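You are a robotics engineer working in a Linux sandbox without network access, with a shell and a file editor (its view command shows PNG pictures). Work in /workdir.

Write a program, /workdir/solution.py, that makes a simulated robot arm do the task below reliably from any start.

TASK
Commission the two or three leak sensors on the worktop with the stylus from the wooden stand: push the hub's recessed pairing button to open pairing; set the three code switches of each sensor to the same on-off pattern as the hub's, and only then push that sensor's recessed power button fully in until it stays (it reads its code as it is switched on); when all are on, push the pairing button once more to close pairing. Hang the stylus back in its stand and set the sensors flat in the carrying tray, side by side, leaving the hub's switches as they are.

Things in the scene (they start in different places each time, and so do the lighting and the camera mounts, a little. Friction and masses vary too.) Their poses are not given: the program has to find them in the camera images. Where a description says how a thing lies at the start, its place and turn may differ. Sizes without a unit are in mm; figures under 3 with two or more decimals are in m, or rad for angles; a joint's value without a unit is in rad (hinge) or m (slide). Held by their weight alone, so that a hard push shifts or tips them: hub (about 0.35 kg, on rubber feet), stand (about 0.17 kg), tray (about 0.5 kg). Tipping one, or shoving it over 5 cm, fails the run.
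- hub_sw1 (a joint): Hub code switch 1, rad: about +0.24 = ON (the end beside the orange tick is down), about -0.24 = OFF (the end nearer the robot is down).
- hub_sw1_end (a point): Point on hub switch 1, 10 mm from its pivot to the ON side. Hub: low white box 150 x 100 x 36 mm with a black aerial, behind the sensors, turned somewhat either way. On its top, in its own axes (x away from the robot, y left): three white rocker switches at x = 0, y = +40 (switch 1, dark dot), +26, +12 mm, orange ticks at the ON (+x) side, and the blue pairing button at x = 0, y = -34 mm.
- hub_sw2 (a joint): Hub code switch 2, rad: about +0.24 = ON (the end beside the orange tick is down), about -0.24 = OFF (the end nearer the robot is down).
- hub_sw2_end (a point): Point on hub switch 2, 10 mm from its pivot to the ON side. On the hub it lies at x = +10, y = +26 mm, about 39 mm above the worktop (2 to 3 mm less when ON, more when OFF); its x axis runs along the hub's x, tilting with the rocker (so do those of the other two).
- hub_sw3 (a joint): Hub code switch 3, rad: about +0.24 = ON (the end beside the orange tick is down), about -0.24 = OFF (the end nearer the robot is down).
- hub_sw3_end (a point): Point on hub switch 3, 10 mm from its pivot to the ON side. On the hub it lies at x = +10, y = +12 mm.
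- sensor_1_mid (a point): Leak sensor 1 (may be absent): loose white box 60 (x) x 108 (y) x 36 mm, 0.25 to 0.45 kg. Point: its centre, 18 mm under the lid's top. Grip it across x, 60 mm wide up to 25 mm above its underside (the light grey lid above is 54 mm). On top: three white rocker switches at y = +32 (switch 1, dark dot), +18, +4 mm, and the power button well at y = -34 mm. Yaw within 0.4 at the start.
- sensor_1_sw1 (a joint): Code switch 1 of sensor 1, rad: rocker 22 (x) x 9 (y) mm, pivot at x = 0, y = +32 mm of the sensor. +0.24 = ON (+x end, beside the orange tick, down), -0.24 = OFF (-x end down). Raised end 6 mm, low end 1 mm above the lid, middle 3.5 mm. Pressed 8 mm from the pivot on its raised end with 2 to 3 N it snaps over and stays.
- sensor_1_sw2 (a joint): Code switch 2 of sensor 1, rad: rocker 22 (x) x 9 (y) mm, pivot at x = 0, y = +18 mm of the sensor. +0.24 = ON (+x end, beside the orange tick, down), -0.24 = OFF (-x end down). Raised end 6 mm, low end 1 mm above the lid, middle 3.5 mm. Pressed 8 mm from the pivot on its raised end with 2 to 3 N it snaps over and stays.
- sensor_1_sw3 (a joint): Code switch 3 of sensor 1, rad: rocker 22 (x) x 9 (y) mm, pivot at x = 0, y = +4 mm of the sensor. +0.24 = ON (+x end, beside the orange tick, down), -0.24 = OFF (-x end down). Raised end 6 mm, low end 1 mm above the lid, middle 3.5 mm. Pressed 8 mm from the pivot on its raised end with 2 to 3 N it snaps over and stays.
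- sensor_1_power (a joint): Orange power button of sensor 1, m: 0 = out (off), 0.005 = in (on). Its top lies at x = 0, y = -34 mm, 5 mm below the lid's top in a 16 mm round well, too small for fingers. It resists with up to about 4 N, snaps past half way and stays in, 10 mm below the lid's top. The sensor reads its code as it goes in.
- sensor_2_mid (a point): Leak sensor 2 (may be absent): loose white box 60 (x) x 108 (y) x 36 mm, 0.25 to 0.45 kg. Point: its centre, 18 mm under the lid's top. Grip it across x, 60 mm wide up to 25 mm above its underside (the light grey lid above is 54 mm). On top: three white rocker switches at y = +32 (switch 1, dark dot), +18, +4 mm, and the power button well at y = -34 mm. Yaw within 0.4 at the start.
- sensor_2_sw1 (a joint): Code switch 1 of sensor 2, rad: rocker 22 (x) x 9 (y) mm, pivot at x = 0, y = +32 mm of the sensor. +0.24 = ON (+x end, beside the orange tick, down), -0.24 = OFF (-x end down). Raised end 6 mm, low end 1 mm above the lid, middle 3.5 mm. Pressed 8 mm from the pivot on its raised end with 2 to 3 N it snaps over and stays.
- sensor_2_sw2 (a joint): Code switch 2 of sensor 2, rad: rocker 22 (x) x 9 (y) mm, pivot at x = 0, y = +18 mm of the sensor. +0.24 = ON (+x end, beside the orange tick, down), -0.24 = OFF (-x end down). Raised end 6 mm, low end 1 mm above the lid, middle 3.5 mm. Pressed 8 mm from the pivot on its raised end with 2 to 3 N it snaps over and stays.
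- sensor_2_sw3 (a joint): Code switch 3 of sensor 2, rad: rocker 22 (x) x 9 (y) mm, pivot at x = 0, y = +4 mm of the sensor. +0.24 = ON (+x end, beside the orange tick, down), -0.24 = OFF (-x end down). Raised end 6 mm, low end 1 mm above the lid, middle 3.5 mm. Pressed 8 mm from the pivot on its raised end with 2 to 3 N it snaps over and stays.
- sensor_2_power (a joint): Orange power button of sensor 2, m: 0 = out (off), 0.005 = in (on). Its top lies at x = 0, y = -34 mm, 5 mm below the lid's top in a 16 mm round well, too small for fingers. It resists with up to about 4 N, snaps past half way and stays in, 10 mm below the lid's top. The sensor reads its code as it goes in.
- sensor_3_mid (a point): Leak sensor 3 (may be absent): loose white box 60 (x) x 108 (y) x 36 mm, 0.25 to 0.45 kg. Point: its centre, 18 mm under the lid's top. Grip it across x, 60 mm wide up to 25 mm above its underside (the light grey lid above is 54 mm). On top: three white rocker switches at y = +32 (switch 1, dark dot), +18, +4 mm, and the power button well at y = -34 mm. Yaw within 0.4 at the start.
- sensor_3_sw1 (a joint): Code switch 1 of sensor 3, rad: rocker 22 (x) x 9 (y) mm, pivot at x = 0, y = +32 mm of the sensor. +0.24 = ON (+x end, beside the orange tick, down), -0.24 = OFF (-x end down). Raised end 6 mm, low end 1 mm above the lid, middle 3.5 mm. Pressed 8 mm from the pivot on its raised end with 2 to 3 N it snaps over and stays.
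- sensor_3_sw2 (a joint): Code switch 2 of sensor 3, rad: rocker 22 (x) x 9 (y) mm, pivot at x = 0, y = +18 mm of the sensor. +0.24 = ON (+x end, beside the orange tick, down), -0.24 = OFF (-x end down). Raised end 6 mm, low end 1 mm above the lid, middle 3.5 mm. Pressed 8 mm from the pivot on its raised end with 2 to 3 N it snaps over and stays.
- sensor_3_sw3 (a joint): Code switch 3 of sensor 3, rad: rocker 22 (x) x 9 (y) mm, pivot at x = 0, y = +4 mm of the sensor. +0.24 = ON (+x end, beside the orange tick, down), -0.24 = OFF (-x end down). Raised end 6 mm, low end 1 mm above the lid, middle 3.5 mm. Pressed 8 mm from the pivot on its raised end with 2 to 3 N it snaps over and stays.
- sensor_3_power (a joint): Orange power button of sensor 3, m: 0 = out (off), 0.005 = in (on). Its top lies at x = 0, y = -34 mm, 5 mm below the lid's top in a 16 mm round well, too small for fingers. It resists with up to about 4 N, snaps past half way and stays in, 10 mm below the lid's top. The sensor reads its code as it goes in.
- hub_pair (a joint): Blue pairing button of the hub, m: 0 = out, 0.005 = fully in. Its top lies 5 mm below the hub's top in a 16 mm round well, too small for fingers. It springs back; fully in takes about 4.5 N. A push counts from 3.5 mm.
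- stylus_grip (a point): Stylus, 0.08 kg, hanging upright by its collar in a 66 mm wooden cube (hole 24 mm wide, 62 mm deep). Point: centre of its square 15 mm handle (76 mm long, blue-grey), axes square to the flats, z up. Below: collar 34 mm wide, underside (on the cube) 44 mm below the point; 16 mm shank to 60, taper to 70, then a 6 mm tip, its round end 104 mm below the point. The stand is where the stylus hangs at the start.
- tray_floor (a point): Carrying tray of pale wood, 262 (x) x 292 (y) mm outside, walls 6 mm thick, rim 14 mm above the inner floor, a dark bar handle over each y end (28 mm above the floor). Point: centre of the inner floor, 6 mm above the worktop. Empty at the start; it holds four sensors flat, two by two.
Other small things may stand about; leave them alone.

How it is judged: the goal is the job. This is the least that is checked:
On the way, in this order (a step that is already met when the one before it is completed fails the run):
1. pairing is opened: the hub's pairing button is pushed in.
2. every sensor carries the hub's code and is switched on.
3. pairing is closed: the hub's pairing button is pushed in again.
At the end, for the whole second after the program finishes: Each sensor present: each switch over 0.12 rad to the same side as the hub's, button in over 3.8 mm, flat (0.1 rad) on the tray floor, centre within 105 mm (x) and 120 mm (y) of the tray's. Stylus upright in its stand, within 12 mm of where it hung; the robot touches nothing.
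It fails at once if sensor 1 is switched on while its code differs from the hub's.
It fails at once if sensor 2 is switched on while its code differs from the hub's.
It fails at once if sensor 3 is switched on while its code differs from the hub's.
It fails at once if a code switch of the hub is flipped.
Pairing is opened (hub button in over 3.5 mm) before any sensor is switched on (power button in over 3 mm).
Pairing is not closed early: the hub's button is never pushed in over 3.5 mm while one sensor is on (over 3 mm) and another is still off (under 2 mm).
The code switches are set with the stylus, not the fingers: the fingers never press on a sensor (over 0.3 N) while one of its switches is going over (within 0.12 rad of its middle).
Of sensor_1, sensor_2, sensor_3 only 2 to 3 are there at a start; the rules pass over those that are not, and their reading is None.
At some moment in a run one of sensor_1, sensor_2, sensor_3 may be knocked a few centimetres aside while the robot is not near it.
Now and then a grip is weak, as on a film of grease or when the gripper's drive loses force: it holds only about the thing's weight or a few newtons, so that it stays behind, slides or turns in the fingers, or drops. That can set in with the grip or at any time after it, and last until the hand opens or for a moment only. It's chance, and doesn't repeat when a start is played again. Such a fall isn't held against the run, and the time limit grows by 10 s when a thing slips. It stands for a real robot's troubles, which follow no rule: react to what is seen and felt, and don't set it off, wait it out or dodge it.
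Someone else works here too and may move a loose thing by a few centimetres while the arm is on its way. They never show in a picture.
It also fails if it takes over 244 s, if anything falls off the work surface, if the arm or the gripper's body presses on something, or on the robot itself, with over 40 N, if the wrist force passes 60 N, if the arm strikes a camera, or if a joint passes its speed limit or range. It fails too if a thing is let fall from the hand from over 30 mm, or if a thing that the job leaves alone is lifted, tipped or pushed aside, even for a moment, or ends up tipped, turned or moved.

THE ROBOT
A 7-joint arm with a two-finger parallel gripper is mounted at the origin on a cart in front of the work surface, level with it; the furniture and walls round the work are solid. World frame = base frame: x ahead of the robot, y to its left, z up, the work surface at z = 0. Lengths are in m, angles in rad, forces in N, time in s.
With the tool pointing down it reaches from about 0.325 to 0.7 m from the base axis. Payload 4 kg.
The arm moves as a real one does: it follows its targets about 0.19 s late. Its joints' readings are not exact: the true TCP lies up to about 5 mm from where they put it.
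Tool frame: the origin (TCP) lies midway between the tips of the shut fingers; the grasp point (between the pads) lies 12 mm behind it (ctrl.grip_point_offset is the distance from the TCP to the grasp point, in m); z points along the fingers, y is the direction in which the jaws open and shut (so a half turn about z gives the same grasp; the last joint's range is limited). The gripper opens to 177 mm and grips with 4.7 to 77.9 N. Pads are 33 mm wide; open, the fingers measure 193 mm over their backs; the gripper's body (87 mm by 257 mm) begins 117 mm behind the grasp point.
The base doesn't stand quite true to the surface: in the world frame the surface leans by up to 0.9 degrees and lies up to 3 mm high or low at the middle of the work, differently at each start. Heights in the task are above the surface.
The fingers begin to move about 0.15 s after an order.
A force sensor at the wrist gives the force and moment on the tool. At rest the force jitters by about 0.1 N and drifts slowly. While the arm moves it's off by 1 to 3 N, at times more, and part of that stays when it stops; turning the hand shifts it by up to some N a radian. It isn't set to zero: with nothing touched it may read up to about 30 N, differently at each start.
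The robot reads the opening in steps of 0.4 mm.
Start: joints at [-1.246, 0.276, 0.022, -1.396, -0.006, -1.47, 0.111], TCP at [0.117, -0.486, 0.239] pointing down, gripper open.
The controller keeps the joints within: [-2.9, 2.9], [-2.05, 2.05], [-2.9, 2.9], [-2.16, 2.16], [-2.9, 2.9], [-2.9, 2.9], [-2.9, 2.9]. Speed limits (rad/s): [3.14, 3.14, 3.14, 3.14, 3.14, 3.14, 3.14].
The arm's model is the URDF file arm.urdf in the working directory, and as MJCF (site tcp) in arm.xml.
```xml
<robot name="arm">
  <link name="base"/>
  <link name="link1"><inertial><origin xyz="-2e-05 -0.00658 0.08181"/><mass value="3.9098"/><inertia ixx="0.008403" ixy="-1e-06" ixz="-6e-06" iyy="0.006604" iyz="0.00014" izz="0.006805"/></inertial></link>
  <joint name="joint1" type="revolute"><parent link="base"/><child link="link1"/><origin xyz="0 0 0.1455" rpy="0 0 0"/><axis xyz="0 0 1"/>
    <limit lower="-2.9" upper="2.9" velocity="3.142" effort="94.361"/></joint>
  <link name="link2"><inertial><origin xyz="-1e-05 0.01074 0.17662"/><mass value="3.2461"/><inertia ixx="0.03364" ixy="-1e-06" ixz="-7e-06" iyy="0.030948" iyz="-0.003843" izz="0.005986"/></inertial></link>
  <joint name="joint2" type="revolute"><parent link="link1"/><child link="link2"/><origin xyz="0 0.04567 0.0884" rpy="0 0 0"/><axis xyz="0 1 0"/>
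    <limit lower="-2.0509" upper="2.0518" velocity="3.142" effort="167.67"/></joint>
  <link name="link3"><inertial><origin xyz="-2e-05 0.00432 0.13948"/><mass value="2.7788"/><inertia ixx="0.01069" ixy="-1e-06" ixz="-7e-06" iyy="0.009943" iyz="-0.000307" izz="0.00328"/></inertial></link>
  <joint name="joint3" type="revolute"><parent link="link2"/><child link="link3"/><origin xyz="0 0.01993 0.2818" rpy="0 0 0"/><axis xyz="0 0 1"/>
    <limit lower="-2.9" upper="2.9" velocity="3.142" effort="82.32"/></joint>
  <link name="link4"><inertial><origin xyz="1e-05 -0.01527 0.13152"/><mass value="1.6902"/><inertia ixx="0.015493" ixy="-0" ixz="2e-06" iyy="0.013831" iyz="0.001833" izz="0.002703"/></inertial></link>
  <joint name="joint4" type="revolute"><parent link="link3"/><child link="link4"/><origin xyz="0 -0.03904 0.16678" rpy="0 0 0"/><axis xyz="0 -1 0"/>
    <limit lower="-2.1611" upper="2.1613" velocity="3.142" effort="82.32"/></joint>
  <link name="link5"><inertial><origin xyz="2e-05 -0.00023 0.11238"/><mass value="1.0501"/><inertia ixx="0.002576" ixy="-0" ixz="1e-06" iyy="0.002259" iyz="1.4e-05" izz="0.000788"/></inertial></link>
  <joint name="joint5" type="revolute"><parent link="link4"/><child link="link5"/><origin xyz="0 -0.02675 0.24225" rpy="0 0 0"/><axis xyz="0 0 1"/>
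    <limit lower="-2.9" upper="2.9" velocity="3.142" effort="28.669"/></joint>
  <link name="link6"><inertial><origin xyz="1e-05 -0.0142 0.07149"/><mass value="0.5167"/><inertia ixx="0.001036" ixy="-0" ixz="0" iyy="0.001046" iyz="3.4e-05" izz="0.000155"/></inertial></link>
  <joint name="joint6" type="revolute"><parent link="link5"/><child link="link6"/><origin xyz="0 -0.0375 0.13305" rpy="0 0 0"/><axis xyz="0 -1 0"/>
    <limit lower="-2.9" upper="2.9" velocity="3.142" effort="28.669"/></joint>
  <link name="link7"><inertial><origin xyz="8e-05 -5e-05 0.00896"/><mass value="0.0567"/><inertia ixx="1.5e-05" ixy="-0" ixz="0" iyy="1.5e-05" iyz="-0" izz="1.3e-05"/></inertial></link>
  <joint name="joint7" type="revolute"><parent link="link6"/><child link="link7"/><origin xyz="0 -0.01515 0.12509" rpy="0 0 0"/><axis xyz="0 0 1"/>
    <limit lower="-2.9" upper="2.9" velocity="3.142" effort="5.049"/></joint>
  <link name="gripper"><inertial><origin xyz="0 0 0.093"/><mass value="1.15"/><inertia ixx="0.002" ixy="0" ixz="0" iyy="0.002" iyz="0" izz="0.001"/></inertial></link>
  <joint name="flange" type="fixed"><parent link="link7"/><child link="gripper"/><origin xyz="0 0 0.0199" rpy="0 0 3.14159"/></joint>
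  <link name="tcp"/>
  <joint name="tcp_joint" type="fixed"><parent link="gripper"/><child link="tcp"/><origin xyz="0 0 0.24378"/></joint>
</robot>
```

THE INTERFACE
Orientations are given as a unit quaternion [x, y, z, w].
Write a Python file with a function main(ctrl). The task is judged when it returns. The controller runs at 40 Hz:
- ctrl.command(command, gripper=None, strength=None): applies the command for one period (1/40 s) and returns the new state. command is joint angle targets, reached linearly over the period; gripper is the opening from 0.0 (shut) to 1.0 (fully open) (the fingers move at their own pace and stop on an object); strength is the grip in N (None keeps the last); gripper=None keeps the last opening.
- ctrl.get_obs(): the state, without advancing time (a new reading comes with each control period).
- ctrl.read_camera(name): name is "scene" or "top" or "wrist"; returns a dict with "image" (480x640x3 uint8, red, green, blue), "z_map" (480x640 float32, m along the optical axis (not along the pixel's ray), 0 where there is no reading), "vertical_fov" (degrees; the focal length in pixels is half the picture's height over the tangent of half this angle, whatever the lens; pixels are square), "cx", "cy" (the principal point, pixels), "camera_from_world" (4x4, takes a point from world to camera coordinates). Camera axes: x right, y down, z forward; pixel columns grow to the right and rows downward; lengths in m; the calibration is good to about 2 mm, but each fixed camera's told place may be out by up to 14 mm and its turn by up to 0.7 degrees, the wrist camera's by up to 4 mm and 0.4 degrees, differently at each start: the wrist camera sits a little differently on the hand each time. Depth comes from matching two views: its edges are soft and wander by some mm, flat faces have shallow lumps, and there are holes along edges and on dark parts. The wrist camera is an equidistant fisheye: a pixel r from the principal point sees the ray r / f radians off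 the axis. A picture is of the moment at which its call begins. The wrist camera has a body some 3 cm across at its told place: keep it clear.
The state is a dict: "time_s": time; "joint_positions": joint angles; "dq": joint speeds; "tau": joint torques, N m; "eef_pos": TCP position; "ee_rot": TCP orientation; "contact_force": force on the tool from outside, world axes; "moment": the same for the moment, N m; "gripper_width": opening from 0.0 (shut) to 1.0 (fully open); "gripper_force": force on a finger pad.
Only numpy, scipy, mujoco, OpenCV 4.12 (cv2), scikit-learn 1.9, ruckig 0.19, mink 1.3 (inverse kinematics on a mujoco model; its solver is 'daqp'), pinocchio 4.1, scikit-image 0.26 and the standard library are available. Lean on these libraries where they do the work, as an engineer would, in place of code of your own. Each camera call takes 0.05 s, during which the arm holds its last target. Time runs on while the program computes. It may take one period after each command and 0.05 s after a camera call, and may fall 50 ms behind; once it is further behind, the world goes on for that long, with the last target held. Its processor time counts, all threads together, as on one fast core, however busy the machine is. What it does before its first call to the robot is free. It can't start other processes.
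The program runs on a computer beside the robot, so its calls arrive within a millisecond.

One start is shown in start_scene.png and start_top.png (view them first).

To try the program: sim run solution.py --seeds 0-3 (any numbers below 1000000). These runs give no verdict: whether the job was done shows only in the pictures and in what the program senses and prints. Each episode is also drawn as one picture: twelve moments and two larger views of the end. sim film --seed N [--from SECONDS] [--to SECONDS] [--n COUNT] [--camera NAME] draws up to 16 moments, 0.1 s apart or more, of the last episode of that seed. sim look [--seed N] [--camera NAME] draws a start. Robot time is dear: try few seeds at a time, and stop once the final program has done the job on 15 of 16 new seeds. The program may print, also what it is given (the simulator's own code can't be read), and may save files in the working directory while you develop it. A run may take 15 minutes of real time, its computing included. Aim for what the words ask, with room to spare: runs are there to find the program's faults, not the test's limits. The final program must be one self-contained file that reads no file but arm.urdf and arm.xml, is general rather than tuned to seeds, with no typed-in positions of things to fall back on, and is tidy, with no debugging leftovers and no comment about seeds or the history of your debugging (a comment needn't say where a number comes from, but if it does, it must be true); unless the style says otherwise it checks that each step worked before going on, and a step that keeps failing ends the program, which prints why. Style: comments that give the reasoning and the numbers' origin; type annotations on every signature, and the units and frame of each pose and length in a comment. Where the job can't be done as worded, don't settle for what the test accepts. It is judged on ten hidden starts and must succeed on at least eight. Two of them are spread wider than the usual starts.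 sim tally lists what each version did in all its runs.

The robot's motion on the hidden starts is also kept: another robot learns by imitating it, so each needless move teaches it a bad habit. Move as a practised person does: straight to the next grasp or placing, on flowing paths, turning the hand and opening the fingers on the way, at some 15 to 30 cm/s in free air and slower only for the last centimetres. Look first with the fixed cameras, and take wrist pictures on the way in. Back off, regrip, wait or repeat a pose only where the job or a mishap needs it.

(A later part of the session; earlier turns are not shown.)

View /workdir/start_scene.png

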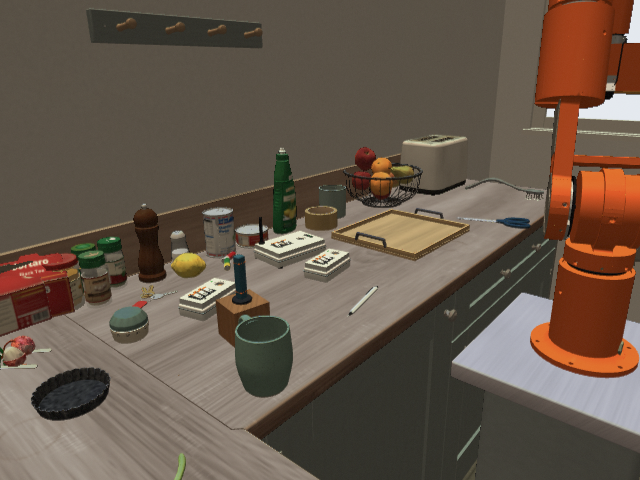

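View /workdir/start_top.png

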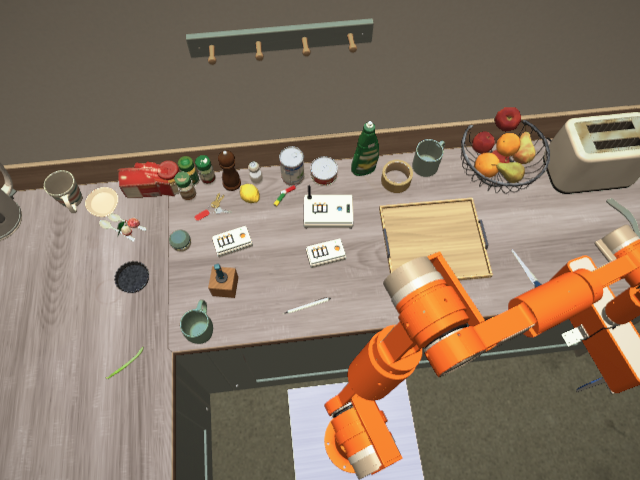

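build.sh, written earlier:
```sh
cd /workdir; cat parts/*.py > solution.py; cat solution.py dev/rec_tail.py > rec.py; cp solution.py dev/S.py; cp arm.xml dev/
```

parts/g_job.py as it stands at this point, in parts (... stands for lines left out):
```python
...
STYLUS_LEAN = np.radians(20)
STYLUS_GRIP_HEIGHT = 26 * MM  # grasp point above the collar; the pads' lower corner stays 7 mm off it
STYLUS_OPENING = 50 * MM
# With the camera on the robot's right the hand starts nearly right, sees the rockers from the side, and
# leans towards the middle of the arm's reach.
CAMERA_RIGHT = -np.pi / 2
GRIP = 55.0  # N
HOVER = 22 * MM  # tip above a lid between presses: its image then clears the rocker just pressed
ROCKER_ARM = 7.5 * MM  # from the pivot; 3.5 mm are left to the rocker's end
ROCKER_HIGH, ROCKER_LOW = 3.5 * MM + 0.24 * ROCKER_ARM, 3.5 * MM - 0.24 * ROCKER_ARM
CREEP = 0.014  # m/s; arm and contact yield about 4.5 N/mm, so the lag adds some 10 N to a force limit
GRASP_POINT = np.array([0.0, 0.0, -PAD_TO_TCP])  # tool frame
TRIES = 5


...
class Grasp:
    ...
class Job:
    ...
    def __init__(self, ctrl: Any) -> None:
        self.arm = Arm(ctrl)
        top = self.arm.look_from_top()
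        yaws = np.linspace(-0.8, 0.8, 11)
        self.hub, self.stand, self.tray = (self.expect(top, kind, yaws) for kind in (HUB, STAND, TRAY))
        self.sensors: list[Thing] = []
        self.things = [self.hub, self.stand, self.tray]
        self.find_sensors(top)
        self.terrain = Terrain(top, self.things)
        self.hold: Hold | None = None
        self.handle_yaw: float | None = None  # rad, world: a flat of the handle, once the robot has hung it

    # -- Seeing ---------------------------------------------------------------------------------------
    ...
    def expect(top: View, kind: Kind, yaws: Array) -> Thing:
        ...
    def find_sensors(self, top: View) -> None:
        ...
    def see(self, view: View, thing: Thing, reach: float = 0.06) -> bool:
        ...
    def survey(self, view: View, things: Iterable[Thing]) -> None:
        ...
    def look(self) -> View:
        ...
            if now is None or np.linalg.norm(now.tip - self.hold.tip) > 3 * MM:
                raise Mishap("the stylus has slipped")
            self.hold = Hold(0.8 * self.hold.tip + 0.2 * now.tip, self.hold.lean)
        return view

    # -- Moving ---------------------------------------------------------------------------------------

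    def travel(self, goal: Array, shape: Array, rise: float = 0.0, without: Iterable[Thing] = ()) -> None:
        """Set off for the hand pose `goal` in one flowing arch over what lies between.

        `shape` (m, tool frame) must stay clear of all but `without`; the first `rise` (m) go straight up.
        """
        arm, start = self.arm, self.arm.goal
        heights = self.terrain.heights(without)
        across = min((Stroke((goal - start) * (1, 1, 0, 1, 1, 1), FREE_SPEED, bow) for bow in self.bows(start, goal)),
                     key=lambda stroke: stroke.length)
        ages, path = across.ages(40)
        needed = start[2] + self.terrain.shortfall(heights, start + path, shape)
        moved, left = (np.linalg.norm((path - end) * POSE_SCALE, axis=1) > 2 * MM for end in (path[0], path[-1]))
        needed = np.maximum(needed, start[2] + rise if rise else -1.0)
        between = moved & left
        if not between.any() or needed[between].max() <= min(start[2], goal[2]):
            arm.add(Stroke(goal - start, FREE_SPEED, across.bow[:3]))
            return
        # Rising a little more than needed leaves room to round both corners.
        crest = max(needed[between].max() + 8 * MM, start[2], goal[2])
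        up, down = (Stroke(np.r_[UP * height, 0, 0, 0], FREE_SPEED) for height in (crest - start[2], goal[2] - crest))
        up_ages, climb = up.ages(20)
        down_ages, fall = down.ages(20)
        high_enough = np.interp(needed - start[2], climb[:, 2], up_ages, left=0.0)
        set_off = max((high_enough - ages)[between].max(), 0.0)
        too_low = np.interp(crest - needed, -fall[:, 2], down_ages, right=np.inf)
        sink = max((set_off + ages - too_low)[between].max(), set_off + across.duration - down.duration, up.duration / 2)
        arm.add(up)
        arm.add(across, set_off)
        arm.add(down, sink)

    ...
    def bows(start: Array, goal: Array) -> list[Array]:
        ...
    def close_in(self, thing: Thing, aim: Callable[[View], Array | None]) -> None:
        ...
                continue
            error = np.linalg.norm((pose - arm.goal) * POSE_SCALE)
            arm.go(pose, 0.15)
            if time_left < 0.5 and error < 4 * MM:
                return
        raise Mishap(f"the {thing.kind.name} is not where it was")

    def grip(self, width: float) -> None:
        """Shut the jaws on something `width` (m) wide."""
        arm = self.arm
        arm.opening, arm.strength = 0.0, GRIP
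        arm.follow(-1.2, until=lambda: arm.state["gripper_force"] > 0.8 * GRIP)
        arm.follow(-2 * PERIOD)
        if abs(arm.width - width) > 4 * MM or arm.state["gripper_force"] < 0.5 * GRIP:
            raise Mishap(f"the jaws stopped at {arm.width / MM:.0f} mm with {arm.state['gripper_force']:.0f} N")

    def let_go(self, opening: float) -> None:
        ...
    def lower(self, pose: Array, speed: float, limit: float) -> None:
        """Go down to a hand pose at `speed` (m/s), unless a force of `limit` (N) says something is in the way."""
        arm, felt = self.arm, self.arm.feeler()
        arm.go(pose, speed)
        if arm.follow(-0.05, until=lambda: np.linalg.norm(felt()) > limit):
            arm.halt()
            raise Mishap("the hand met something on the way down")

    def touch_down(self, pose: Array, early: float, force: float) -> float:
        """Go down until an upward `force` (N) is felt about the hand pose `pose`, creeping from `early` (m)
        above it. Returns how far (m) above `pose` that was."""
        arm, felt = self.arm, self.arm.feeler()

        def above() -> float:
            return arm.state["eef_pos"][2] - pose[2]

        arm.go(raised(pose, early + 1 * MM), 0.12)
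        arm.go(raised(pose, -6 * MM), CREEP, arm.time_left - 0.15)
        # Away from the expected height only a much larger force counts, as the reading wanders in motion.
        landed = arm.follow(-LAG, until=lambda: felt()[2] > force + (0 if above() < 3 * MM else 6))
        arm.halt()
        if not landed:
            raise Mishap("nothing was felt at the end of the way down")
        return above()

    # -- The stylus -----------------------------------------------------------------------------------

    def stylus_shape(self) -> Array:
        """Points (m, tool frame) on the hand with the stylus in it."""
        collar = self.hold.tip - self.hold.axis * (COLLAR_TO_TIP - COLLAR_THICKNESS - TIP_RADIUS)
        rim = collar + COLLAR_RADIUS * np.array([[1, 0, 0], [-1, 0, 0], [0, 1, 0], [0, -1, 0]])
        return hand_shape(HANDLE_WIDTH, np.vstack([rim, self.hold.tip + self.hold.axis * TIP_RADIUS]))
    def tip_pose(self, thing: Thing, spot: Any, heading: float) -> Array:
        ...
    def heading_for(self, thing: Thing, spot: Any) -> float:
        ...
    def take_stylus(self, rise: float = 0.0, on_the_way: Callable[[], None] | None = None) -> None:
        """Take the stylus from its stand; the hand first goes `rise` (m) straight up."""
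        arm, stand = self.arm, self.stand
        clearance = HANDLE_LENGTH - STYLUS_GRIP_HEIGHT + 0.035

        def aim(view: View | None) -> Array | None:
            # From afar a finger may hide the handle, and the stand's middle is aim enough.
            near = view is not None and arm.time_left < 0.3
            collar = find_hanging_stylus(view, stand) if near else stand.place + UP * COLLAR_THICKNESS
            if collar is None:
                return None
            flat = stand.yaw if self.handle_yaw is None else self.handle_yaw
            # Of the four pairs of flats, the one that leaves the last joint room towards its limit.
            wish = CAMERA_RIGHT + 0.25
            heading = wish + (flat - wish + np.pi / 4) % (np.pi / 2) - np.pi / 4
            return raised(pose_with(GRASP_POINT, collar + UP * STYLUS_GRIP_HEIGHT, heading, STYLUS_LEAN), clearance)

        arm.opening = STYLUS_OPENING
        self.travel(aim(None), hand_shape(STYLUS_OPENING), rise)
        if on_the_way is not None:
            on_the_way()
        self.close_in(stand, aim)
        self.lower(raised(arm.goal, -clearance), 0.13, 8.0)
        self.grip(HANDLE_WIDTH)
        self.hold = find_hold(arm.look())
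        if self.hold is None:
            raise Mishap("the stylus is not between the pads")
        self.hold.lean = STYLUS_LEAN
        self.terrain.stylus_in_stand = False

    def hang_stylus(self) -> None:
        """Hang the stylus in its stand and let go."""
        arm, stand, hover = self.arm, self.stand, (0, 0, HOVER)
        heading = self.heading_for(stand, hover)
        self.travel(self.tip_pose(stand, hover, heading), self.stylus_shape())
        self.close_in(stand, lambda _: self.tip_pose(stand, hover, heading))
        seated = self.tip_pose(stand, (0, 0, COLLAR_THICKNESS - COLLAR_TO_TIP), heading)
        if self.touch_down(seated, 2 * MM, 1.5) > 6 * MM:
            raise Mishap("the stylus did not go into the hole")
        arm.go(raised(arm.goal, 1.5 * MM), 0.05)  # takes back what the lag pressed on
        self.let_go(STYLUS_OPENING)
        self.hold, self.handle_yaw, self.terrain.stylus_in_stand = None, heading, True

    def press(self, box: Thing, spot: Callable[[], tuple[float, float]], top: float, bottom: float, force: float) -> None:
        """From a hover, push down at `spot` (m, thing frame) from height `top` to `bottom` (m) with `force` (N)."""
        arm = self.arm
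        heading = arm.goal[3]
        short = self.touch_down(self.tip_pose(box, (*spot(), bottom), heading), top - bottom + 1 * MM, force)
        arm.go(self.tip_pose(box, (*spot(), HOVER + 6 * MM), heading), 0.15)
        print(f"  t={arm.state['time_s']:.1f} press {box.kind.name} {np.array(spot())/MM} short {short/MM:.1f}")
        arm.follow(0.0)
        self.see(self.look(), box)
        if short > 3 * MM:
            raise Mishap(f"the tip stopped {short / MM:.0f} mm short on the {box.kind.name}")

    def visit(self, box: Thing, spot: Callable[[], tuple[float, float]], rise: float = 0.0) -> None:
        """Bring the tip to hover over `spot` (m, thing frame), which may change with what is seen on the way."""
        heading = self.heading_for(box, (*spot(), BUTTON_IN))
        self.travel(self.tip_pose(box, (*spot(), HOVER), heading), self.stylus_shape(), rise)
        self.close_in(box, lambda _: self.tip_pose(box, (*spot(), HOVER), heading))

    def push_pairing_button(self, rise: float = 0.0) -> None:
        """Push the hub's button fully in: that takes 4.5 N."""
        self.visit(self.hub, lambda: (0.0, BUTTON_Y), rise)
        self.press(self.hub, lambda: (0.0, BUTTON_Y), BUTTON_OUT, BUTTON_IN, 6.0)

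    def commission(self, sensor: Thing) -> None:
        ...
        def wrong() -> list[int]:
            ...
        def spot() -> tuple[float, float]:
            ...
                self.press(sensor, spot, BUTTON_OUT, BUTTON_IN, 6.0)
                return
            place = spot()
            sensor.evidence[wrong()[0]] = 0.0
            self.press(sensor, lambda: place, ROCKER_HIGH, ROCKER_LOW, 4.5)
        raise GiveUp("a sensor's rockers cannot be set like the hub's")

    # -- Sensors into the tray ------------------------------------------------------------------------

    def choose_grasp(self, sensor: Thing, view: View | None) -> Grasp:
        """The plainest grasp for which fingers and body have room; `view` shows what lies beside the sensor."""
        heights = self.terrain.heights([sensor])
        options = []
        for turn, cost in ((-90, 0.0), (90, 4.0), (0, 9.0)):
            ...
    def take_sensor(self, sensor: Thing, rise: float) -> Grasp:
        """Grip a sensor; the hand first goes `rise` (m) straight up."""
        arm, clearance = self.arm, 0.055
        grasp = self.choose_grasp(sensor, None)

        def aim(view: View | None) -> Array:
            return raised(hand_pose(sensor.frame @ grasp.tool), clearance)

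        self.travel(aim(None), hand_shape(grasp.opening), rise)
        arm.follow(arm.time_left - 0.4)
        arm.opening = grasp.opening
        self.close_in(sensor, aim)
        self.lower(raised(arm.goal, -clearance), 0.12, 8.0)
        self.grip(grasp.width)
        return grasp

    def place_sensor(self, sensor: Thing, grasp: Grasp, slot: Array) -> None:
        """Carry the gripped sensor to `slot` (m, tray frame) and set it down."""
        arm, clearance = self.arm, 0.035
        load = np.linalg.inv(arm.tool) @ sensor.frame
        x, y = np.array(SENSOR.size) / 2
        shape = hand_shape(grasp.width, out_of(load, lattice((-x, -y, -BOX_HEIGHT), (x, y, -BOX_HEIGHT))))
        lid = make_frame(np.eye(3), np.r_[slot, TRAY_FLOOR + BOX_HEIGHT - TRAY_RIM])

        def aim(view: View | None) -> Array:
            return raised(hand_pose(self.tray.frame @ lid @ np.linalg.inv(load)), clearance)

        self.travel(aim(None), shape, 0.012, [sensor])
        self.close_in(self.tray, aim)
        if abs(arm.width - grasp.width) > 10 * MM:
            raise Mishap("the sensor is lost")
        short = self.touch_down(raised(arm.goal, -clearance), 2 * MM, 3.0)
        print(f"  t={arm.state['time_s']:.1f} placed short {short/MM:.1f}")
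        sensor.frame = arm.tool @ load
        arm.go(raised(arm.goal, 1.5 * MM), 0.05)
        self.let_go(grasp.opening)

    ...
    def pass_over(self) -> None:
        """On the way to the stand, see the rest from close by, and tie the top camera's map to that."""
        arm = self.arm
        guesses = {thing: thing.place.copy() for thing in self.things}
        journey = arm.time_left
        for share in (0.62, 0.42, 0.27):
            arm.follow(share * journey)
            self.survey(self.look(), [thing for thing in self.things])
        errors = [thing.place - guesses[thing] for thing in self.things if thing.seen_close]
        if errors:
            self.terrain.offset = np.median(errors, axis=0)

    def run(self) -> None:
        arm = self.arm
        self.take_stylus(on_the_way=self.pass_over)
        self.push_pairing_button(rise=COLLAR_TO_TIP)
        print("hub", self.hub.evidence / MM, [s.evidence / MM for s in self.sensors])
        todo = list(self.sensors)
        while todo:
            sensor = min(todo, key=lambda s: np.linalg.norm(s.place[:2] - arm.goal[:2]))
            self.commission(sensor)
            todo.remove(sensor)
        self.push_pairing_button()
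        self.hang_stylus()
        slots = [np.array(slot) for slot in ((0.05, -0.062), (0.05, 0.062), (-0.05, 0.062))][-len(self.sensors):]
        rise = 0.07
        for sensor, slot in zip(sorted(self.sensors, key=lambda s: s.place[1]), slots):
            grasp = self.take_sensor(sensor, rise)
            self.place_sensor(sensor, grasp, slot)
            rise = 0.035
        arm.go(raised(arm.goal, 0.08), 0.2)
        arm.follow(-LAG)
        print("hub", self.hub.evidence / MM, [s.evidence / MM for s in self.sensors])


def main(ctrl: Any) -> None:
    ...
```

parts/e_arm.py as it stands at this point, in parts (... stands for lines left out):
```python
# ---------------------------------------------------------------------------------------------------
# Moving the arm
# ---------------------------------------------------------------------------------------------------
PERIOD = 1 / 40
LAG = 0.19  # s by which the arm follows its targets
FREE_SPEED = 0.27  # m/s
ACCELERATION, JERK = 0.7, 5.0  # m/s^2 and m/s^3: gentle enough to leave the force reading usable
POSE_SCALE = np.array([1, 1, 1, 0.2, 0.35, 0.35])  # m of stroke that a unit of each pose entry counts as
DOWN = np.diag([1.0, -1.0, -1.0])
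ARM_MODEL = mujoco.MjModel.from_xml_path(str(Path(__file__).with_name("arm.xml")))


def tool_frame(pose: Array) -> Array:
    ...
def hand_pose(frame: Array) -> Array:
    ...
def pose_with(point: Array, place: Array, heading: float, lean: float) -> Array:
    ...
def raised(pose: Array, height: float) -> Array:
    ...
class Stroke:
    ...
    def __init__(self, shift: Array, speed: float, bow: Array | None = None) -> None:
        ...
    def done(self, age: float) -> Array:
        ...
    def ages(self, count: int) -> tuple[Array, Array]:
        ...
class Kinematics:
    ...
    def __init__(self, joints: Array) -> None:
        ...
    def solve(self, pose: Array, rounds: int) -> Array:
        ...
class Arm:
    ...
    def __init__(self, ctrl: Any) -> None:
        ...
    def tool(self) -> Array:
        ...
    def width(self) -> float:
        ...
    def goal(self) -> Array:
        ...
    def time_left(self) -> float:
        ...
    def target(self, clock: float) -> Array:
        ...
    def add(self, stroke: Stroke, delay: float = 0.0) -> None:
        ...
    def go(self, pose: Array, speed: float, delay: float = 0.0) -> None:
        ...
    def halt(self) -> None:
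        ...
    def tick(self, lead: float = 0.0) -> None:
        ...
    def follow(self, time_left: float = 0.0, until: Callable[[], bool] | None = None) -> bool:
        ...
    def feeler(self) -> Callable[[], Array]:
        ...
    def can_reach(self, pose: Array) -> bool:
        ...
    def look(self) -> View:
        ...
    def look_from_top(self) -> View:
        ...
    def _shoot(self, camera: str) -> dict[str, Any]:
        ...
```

```bash
cd /workdir; python - <<'E'
s=open('parts/g_job.py').read()
a=s.index("    def travel(self");b=s.index("    def grip(self")
s=s[:a]+'''    def travel(self, goal: Array, shape: Array, rise: float = 0.0, without: Iterable[Thing] = ()) -> float:
        """Set off for the hand pose `goal` in one flowing arch over what lies between.

        `shape` (m, tool frame) is kept clear of all things but `without`. The first `rise` (m) go straight
        up, and the hand comes in from above. Returns the time (s) until it begins to move sideways.
        """
        arm, start = self.arm, self.arm.goal
        heights = self.terrain.heights(without)
        routes = []
        for bow in self.bows(start, goal):
            across = Stroke((goal - start) * (1, 1, 0, 1, 1, 1), FREE_SPEED, bow)
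            ages, path = across.ages(30)
            needed = start[2] + self.terrain.shortfall(heights, start + path, shape)
            # A load that slips could flip the hub's rockers, so passing over them is worth a small detour.
            beside_rockers = np.linalg.norm(into(self.hub.frame, (start + path)[:, :3])[:, :2] - (0, HUB.panel_y), axis=1)
            risky = self.load is not None and beside_rockers.min() < 0.075
            routes.append((across.length + needed.max() + 0.15 * risky, across, ages, path, needed))
        _, across, ages, path, needed = min(routes, key=lambda route: route[0])
        from_start, to_goal = (np.linalg.norm((path - end) * POSE_SCALE, axis=1) for end in (path[0], path[-1]))
        needed = np.maximum(needed, goal[2] + np.minimum(to_goal, 12 * MM))
        under_way = (from_start > 2 * MM) & (to_goal > 2 * MM)
        under_way[len(ages) // 2] = True
        # Rising a little more than needed leaves room to round both corners.
        crest = max(needed[under_way].max() + 6 * MM, start[2] + (rise + 10 * MM if rise else 0.0))
        up = Stroke(np.r_[UP * (crest - start[2]), 0, 0, 0], FREE_SPEED)
        up_ages, climb = up.ages(20)
        high_enough = np.interp(np.maximum(needed - start[2], rise), climb[:, 2], up_ages)
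        set_off = max((high_enough - ages)[under_way].max(), 0.0)
        # A long way down is spread over the journey, as far as the things below allow.
        speed = float(np.clip(2 * (crest - goal[2]) / across.duration, 0.08, FREE_SPEED))
        down = Stroke(np.r_[UP * (goal[2] - crest), 0, 0, 0], speed)
        down_ages, fall = down.ages(20)
        too_low = np.interp(crest - needed, -fall[:, 2], down_ages)
        arm.add(up)
        arm.add(across, set_off)
        arm.add(down, max((set_off + ages - too_low)[under_way].max(), 0.7 * up.duration))
        return set_off

    def bows(self, start: Array, goal: Array) -> list[Array]:
        """Sideways bends (m, world) to choose from for a path between two hand poses."""
        middle = (start[:3] + goal[:3]) / 2 * (1, 1, 0)
        outwards, radius = middle / np.linalg.norm(middle), np.linalg.norm(middle)
        # The arm swings about its base, so a long path bends outwards to stay within its reach.
        least = max(min(np.linalg.norm(start[:2]), np.linalg.norm(goal[:2]), 0.48) - radius, 0.0)
        bends = [least]
        if self.load is not None:
            bends += [bend for bend in (-0.04, -0.08, -0.12) if radius + bend > 0.38]
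        return [outwards * bend for bend in bends]

    def close_in(self, thing: Thing, aim: Callable[[View], Array | None]) -> None:
        """Finish a journey to the hand pose that `aim` gives, corrected by wrist pictures of `thing`.

        Returns as the hand is arriving, so that the next stroke follows on without a stop.
        """
        arm = self.arm
        for time_left in (0.7, 0.2, 0.1, -LAG, -LAG):
            if time_left > 0.5 and arm.time_left < 0.95:
                continue
            arm.follow(time_left)
            view = self.look()
            pose = aim(view) if self.see(view, thing) else None
            if pose is None:
                continue
            error = np.linalg.norm((pose - arm.goal) * POSE_SCALE)
            print(f"    close_in {thing.kind.name} t={arm.state['time_s']:.1f} {time_left} {(pose - arm.goal) * POSE_SCALE / MM}") if error > 2 * MM else None
            if time_left < 0.5 and error < 4 * MM:
                arm.go(pose, 0.15)
                return
            # A late, large correction hops, as the hand is already low.
            arm.add(Stroke(pose - arm.goal, 0.15, UP * min(error / 3, 0.01) if time_left < 0.5 else None))
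        raise Mishap(f"the {thing.kind.name} is not where it was")

'''+s[b:]
a=s.index("    def touch_down(self");b=s.index("    # -- The stylus -----")
s=s[:a]+'''    def touch_down(self, pose: Array, early: float, force: float) -> float:
        """Go down until an upward `force` (N) is felt about the hand pose `pose`, creeping from `early` (m)
        above it. Returns how far (m) above `pose` that was."""
        arm, felt = self.arm, self.arm.feeler()

        def above() -> float:
            return arm.state["eef_pos"][2] - pose[2]

        arm.go(raised(pose, min(early, arm.goal[2] - pose[2])), 0.12)
        arm.go(raised(pose, -7 * MM), CREEP, arm.time_left - 0.15)
        # Well above the expected height only a much larger force counts, as the reading wanders in motion.
        landed = arm.follow(-LAG, until=lambda: felt()[2] > force + (0 if above() < 2 * MM else 5))
        arm.halt()
        if not landed:
            raise Mishap("nothing was felt at the end of the way down")
        return above()

'''+s[b:]
a=s.index("    def press(self");b=s.index("    # -- Sensors into")
s=s[:a]+'''    def head_for(self, box: Thing, spot: Array, rise: float) -> float:
        """Set off to bring the tip to `spot` (m, thing frame), as `travel` does."""
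        heading = self.heading_for(box, np.r_[spot[:2], BUTTON_IN])
        return self.travel(self.tip_pose(box, spot, heading), self.stylus_shape(), rise)

    def arrive(self, box: Thing, spot: Callable[[], Array]) -> None:
        """Bring the tip to `spot` (m, thing frame), which may change with what is seen on the way."""
        heading = self.arm.goal[3]
        self.close_in(box, lambda _: self.tip_pose(box, spot(), heading))

    def press(self, box: Thing, spot: Array, top: float, bottom: float, force: float) -> None:
        """Push down below `spot` from height `top` to `bottom` (m, thing frame), until `force` (N) is felt."""
        pose = self.tip_pose(box, np.r_[spot[:2], bottom], self.arm.goal[3])
        short = self.touch_down(pose, top - bottom + 2 * MM, force)
        print(f"  t={self.arm.state['time_s']:.1f} press {box.kind.name} {spot[:2]/MM} short {short/MM:.1f}")
        self.look()  # The depth reached counts only if the stylus has not slid up between the pads.
        if short > 2.5 * MM:
            raise Mishap(f"the tip stopped {short / MM:.0f} mm short on the {box.kind.name}")

    def rise_from_press(self) -> float:
        """How far (m) the tip has to go straight up to be out of a well and above the rockers."""
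        tip = out_of(tool_frame(self.arm.goal), self.hold.tip)
        return max(self.last_lid + LEAVE + TIP_RADIUS - tip[2], 0.0)

    def push_pairing_button(self) -> None:
        """Push the hub's button fully in."""
        arm = self.arm
        sideways_in = self.head_for(self.hub, OVER_BUTTON, self.rise)
        if self.rise > 0.06:
            arm.follow(arm.time_left - sideways_in + 0.1)
            self.survey(self.look(), self.sensors)
            arm.follow(0.62 * arm.time_left)
            self.survey(self.look(), [*self.sensors, self.hub])
        self.arrive(self.hub, lambda: OVER_BUTTON)
        self.press(self.hub, OVER_BUTTON, BUTTON_OUT, BUTTON_IN, BUTTON_FORCE)
        self.rise = LEAVE - BUTTON_IN

    def commission(self, sensor: Thing) -> None:
        """Set a sensor's rockers like the hub's, see that they are, and only then switch it on."""
        arm = self.arm

        def wrong() -> list[int]:
            return [index for index in range(3) if sensor.code[index] != self.hub.code[index]]

        def spot() -> Array:
            if not sensor.code.all():
                return np.array([0.0, sensor.rocker_y(0), LEAVE])  # From here the stylus hides none of them.
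            if wrong():
                return np.array([ROCKER_ARM * self.hub.code[wrong()[0]], sensor.rocker_y(wrong()[0]), POISE])
            return OVER_BUTTON

        pressed = None
        for _ in range(3 + TRIES):
            # The hand leaves for the next spot trusting the last press, which is checked from the top of the hop.
            sideways_in = self.head_for(sensor, spot(), self.rise)
            if pressed is not None:
                sensor.evidence[pressed] = 0.0
                arm.follow(arm.time_left - sideways_in - LAG - 0.1)
                self.see(self.look(), sensor)
            self.arrive(sensor, spot)
            self.rise, pressed = 0.0, None
            if not sensor.code.all():
                continue
            if not wrong():
                self.press(sensor, OVER_BUTTON, BUTTON_OUT, BUTTON_IN, BUTTON_FORCE)
                self.rise = LEAVE - BUTTON_IN
                return
            place, pressed = spot(), wrong()[0]
            sensor.evidence[pressed] = 0.0
            self.press(sensor, place, ROCKER_HIGH, ROCKER_LOW, ROCKER_FORCE)
            sensor.evidence[pressed] = self.hub.evidence[pressed]
            self.rise = LEAVE - ROCKER_LOW
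        raise GiveUp("a sensor's rockers cannot be set like the hub's")

'''+s[b:]
a=s.index("    def rise_from_press");b=s.index("    def push_pairing_button")
s=s[:a]+s[b:]
s=s.replace("HOVER = 22 * MM  # tip above a lid between presses: its image then clears the rocker just pressed\n",'''HOVER = 15 * MM
POISE = 10 * MM  # tip above a lid before a press, 4 mm clear of the rockers
LEAVE = 16 * MM  # tip above a lid before it moves on: its image then clears the rocker just pressed
OVER_BUTTON = np.array([0.0, BUTTON_Y, POISE])
# Forces (N) that end a press: above the 4 N that a rocker and the 7 N that a power button read as they snap.
ROCKER_FORCE, BUTTON_FORCE = 5.0, 8.0
''')
s=s.replace("        self.hold: Hold | None = None\n","        self.hold: Hold | None = None\n        self.load = None\n        self.rise = 0.0\n")
s=s.replace('''        self.push_pairing_button(rise=COLLAR_TO_TIP)
''','''        self.rise = COLLAR_TO_TIP + 4 * MM
        self.push_pairing_button()
''')
s=s.replace("sensor = min(todo, key=lambda s: np.linalg.norm(s.place[:2] - arm.goal[:2]))","sensor = max(todo, key=lambda s: s.place[1])")
s=s.replace("self.travel(self.tip_pose(stand, hover, heading), self.stylus_shape())","self.travel(self.tip_pose(stand, hover, heading), self.stylus_shape(), self.rise)")
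s=s.replace("        self.travel(aim(None), shape, 0.012, [sensor])","        self.load = load\n        self.travel(aim(None), shape, 0.012, [sensor])")
s=s.replace("        sensor.frame = arm.tool @ load\n","        sensor.frame, self.load = arm.tool @ load, None\n")
s=s.replace("arm, clearance = self.arm, 0.055","arm, clearance = self.arm, 0.045").replace("arm, clearance = self.arm, 0.035","arm, clearance = self.arm, 0.025")
s=s.replace("STYLUS_GRIP_HEIGHT + 0.035","STYLUS_GRIP_HEIGHT + 0.025")
s=s.replace("for share in (0.62, 0.42, 0.27):","for share in (0.62, 0.36):")
open('parts/g_job.py','w').write(s)
s=open('parts/e_arm.py').read()
s=s.replace("ACCELERATION, JERK = 0.7, 5.0","ACCELERATION, JERK = 0.8, 7.0")
open('parts/e_arm.py','w').write(s)
E
sh build.sh; sim run rec.py --seeds 0,1,3,4
```

```text
seed 0: ran (54.3 s, 0.39 s of it while the program computed)
  peaks (forces smoothed over 0.04 s; joint_speed as a share of its limit): {'wrist_N': 61.14, 'joint_speed': 0.27}; upsets: ['sensor_1 knocked at 43.0 s']
  printed:
        close_in stand t=4.4 0.7 [-4.26 10.81  8.78 -7.07  0.    0.  ]
        close_in stand t=4.9 0.2 [-1.86 -5.9  -0.74 10.07  0.   -0.  ]
        close_in hub t=9.0 0.7 [-0.6  -2.2  -0.69  0.    0.   -0.  ]
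      t=10.8 press hub [  0. -34.] short -2.3
    hub [-4.    4.92  4.49] [array([ 4.09, -4.53,  4.09]), array([ 3.85, -4.85, -4.33]), array([-3.82, -6.23, -4.6 ])]
        close_in sensor t=13.2 0.2 [0.48 2.07 0.45 0.   0.   0.  ]
      t=14.1 press sensor [-7.5 32. ] short -0.6
      t=15.7 press sensor [ 7.5 18. ] short -1.6
        close_in sensor t=16.4 0.2 [-2.26 -0.5  -0.09 -0.    0.    0.  ]
      t=17.4 press sensor [7.5 4. ] short -1.6
        close_in sensor t=18.1 0.2 [-8.23 64.63  6.04  0.    0.    0.  ]
        close_in sensor t=18.9 0.1 [  6.21 -65.12  -5.84   0.     0.     0.  ]
      t=21.1 press sensor [  0. -34.] short -1.7
      t=23.1 press sensor [ 7.5 18. ] short -2.0
        close_in sensor t=23.8 0.2 [-4.45 -1.42 -0.41  0.    0.    0.  ]
      t=25.2 press sensor [7.5 4. ] short -1.8
        close_in sensor t=25.9 0.2 [ 4.08 64.43  6.04  0.    0.    0.  ]
        close_in sensor t=26.7 0.1 [ -7.65 -64.99  -5.96   0.     0.     0.  ]
      t=28.9 press sensor [  0. -34.] short -1.4
      t=30.8 press sensor [-7.5 32. ] short -0.4
      t=32.4 press sensor [ 7.5 18. ] short -1.2
        close_in sensor t=33.2 0.2 [27.03 59.75  6.07  0.    0.    0.  ]
        close_in sensor t=34.0 0.1 [-27.2  -59.64  -6.08   0.     0.     0.  ]
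      t=36.2 press sensor [  0. -34.] short -1.8
        close_in hub t=37.3 0.7 [-0.06  1.61  1.37  0.    0.    0.  ]
      t=39.1 press hub [  0. -34.] short -2.4
        close_in stand t=41.5 0.7 [ 0.62 -2.81  0.25  0.    0.    0.  ]
        close_in stand t=42.0 0.2 [-0.37  2.53 -0.07 -0.    0.    0.  ]
        close_in sensor t=45.0 0.7 [ 1.28  2.48 -0.75 -1.82  0.    0.  ]
        close_in sensor t=45.5 0.2 [-1.65 -1.19 -0.3   2.98  0.    0.  ]
        close_in tray t=48.6 0.7 [-1.59 -5.51 -3.21  0.84  0.    0.  ]
      t=49.9 placed short 0.8
        close_in sensor t=53.1 0.2 [-32.07   4.46  -1.12   5.32   0.     0.  ]
    Traceback (most recent call last):
      File "/workdir/rec.py", line 1261, in main
        try: _main(r)
             ~~~~~^^^
      File "/workdir/rec.py", line 1244, in main
        Job(ctrl).run()
        ~~~~~~~~~~~~~^^
      File "/workdir/rec.py", line 1233, in run
        grasp = self.take_sensor(sensor, rise)
      File "/workdir/rec.py", line 1177, in take_sensor
        self.lower(raised(arm.goal, -clearance), 0.12, 8.0)
        ~~~~~~~~~~^^^^^^^^^^^^^^^^^^^^^^^^^^^^^^^^^^^^^^^^^
      File "/workdir/rec.py", line 986, in lower
        raise Mishap("the hand met something on the way down")
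    program.Mishap: the hand met something on the way down
    
    saved /workdir/data/r225951015 62 end 54.2083
seed 1: ran (41.64 s, 0.44 s of it while the program computed)
  peaks (forces smoothed over 0.04 s; joint_speed as a share of its limit): {'wrist_N': 15.43, 'joint_speed': 0.28}
  printed:
        close_in stand t=4.3 0.7 [ 14.93 -12.3    0.8    2.26   0.     0.  ]
      t=10.0 press hub [  0. -34.] short -1.6
    hub [4.26 3.91 4.64] [array([-4.04, -4.87,  4.43]), array([ 4.75, -3.69, -4.18])]
      t=13.0 press sensor [ 7.5 32. ] short -1.2
        close_in sensor t=13.7 0.2 [-4.25 -1.46 -0.15  0.    0.    0.  ]
      t=14.9 press sensor [ 7.5 18. ] short -1.1
        close_in sensor t=15.7 0.2 [-2.05 -1.3   0.11  0.    0.    0.  ]
      t=16.9 press sensor [  0. -34.] short -1.2
      t=19.2 press sensor [ 7.5 18. ] short -1.4
        close_in sensor t=19.9 0.2 [-0.28 28.49  5.79  0.    0.    0.  ]
        close_in sensor t=20.4 0.1 [  0.31 -28.79  -6.07   0.     0.     0.  ]
      t=22.2 press sensor [7.5 4. ] short -0.9
        close_in sensor t=23.0 0.2 [16.61 63.94  6.26  0.   -0.    0.  ]
        close_in sensor t=23.8 0.1 [-16.38 -63.6   -6.17   0.     0.     0.  ]
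      t=26.0 press sensor [  0. -34.] short -1.2
      t=28.8 press hub [  0. -34.] short -1.5
        close_in stand t=30.9 0.7 [-0.3  -2.29  0.63  0.    0.    0.  ]
        close_in stand t=31.4 0.2 [ 0.37  2.29 -0.75  0.    0.    0.  ]
        close_in sensor t=34.0 0.7 [ 1.38  2.5  -0.76 -0.96  0.    0.  ]
        close_in sensor t=34.5 0.2 [-1.43 -1.29 -0.55  1.81  0.    0.  ]
        close_in tray t=37.8 0.7 [-1.53 -4.87 -1.91  1.01  0.   -0.  ]
        close_in tray t=38.3 0.2 [-0.67 32.4  -0.29 -0.2   0.    0.  ]
        close_in tray t=38.9 0.1 [-0.65  4.07 -0.25  1.15 -0.    0.  ]
        close_in tray t=39.5 -0.19 [-0.92 16.95 -0.    1.37  0.    0.  ]
        close_in tray t=40.2 -0.19 [-1.8  19.69 -0.01  4.59 -0.    0.  ]
    Traceback (most recent call last):
      File "/workdir/rec.py", line 1261, in main
        try: _main(r)
             ~~~~~^^^
      File "/workdir/rec.py", line 1244, in main
        Job(ctrl).run()
        ~~~~~~~~~~~~~^^
      File "/workdir/rec.py", line 1234, in run
        self.place_sensor(sensor, grasp, slot)
        ~~~~~~~~~~~~~~~~~^^^^^^^^^^^^^^^^^^^^^
      File "/workdir/rec.py", line 1194, in place_sensor
        self.close_in(self.tray, aim)
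        ~~~~~~~~~~~~~^^^^^^^^^^^^^^^^
      File "/workdir/rec.py", line 963, in close_in
        raise Mishap(f"the {thing.kind.name} is not where it was")
    program.Mishap: the tray is not where it was
    
    saved /workdir/data/r225913870 47 end 40.175
seed 3: ran (55.1 s, 0.38 s of it while the program computed)
  peaks (forces smoothed over 0.04 s; joint_speed as a share of its limit): {'wrist_N': 34.47, 'joint_speed': 0.31}; upsets: ['sensor_1 was moved 25 mm at 3.3 s', 'sensor_3 knocked at 29.9 s']
  printed:
        close_in stand t=4.6 0.2 [-1.42 11.81 -0.63  3.31  0.    0.  ]
        close_in hub t=8.6 0.7 [ 0.11 -1.85 -1.21  0.    0.    0.  ]
      t=10.3 press hub [  0. -34.] short -1.3
    hub [4.93 3.88 4.28] [array([ 4.26, -4.55,  3.9 ]), array([ 4.99, -4.67,  4.09]), array([-4.6 , -4.69,  2.18])]
        close_in sensor t=11.9 0.7 [-1.29 -1.54 -1.39  0.    0.    0.  ]
      t=13.3 press sensor [ 7.5 18. ] short -0.8
      t=15.3 press sensor [  0. -34.] short -1.1
      t=17.4 press sensor [ 7.5 18. ] short -0.9
        close_in sensor t=18.1 0.2 [-2.53 -0.81  0.19  0.    0.    0.  ]
      t=19.3 press sensor [  0. -34.] short -0.9
      t=21.4 press sensor [ 7.5 32. ] short -1.1
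        close_in sensor t=22.1 0.2 [-4.32 -0.19 -0.11  0.    0.    0.  ]
      t=23.2 press sensor [ 7.5 18. ] short -0.9
        close_in sensor t=24.1 0.2 [-2.07 -0.14 -0.05  0.    0.    0.  ]
      t=25.2 press sensor [  0. -34.] short -0.9
      t=27.7 press hub [  0. -34.] short -1.5
        close_in stand t=29.9 0.7 [-0.49 -2.14 -0.43 -0.    0.    0.  ]
        close_in sensor t=33.5 0.7 [-17.15  53.03  -0.72   0.94   0.     0.  ]
        close_in sensor t=34.0 0.2 [-1.85 -0.53 -0.08 -0.6   0.    0.  ]
        close_in tray t=36.9 0.7 [-0.38 -2.45 -2.16 -2.95  0.    0.  ]
        close_in tray t=37.4 0.2 [-1.67 -0.82 -0.49  1.14  0.    0.  ]
      t=38.1 placed short 2.0
        close_in sensor t=41.2 0.2 [-2.3   0.97 -0.74  1.45  0.    0.  ]
        close_in tray t=44.4 0.7 [1.7  3.02 0.66 0.45 0.   0.  ]
      t=45.5 placed short 9.4
        close_in tray t=51.3 0.7 [ 1.77  0.76  0.95  0.36 -0.    0.  ]
      t=52.6 placed short 1.0
    hub [4.57 4.62 4.92] [array([5.23, 4.34, 5.4 ]), array([4.85, 4.77, 5.21]), array([4.89, 5.29, 5.7 ])]
    saved /workdir/data/r225945591 52 end 53.75
seed 4: ran (64.99 s, 0.42 s of it while the program computed)
  peaks (forces smoothed over 0.04 s; joint_speed as a share of its limit): {'wrist_N': 15.05, 'joint_speed': 0.29}
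  printed:
        close_in stand t=4.4 0.7 [ 5.81  1.8   4.04  5.75  0.   -0.  ]
        close_in stand t=4.9 0.2 [ 1.72 -2.22 -0.66  0.52  0.    0.  ]
        close_in hub t=8.5 0.2 [ 0.52 -2.02 -1.36  0.    0.    0.  ]
      t=9.7 press hub [  0. -34.] short -1.7
    hub [3.3  2.99 3.56] [array([-2.83, -2.29,  2.97]), array([ 4.89, -4.08, -3.72]), array([-4.88, -3.81, -4.69])]
      t=12.3 press sensor [ 7.5 32. ] short -1.0
      t=14.0 press sensor [ 7.5 18. ] short -0.8
      t=15.6 press sensor [7.5 4. ] short -1.0
      t=17.6 press sensor [  0. -34.] short -1.0
      t=19.6 press sensor [ 7.5 18. ] short -0.7
        close_in sensor t=20.4 0.2 [-3.93 28.96  6.27  0.    0.    0.  ]
        close_in sensor t=20.9 0.1 [  3.84 -28.74  -6.08   0.     0.     0.  ]
      t=22.7 press sensor [7.5 4. ] short -1.1
        close_in sensor t=23.4 0.2 [ 8.33 65.57  6.16  0.    0.    0.  ]
        close_in sensor t=24.2 0.1 [ -8.22 -65.3   -6.29   0.     0.     0.  ]
      t=26.4 press sensor [  0. -34.] short -1.1
      t=29.1 press sensor [ 7.5 32. ] short -0.8
        close_in sensor t=29.8 0.2 [-4.09 15.4   6.34  0.    0.    0.  ]
        close_in sensor t=30.6 0.2 [  3.82 -15.5   -6.05   0.     0.     0.  ]
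      t=32.0 press sensor [ 7.5 18. ] short -0.9
      t=33.9 press sensor [  0. -34.] short -1.0
        close_in hub t=35.0 0.7 [-1.62 -0.15  2.    0.    0.    0.  ]
        close_in hub t=35.5 0.2 [ 1.29  0.04 -1.55  0.    0.    0.  ]
      t=36.7 press hub [  0. -34.] short -1.9
        close_in sensor t=42.5 0.7 [ 2.11  1.14 -0.75 -1.11  0.    0.  ]
        close_in sensor t=43.0 0.2 [-1.48 -0.83  0.45  1.76  0.    0.  ]
        close_in tray t=45.3 0.7 [-1.48 -5.48 -1.37  2.16  0.   -0.  ]
        close_in tray t=45.8 0.2 [-1.98 -0.85 -0.02 -0.2   0.    0.  ]
      t=46.7 placed short 0.1
        close_in tray t=53.1 0.7 [ 4.18  3.67 -0.77 -0.69 -0.    0.  ]
        close_in tray t=53.6 0.2 [-2.22 -3.23  0.36  0.19  0.   -0.  ]
      t=54.4 placed short 0.5
        close_in tray t=60.8 0.7 [2.09 3.33 0.48 0.63 0.   0.  ]
        close_in tray t=61.3 0.2 [-3.32 38.46  0.53 -0.62  0.   -0.  ]
        close_in tray t=62.0 0.1 [ 0.01  8.92 -0.02 -0.48 -0.   -0.  ]
        close_in tray t=62.6 -0.19 [  1.21 -49.02  -0.05   0.1    0.     0.  ]
        close_in tray t=63.5 -0.19 [ 0.04  7.79  0.11 -0.62  0.   -0.  ]
    Traceback (most recent call last):
      File "/workdir/rec.py", line 1261, in main
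        try: _main(r)
             ~~~~~^^^
      File "/workdir/rec.py", line 1244, in main
        Job(ctrl).run()
        ~~~~~~~~~~~~~^^
      File "/workdir/rec.py", line 1234, in run
        self.place_sensor(sensor, grasp, slot)
        ~~~~~~~~~~~~~~~~~^^^^^^^^^^^^^^^^^^^^^
      File "/workdir/rec.py", line 1194, in place_sensor
        self.close_in(self.tray, aim)
        ~~~~~~~~~~~~~^^^^^^^^^^^^^^^^
      File "/workdir/rec.py", line 963, in close_in
        raise Mishap(f"the {thing.kind.name} is not where it was")
    program.Mishap: the tray is not where it was
    
    saved /workdir/data/r225972393 68 end 63.55
seed 0 drawn, picture: /workdir/pics/film_20_0.png
seed 1 drawn, picture: /workdir/pics/film_20_1.png
seed 3 drawn, picture: /workdir/pics/film_20_3.png
seed 4 drawn, picture: /workdir/pics/film_20_4.png
4 run
```

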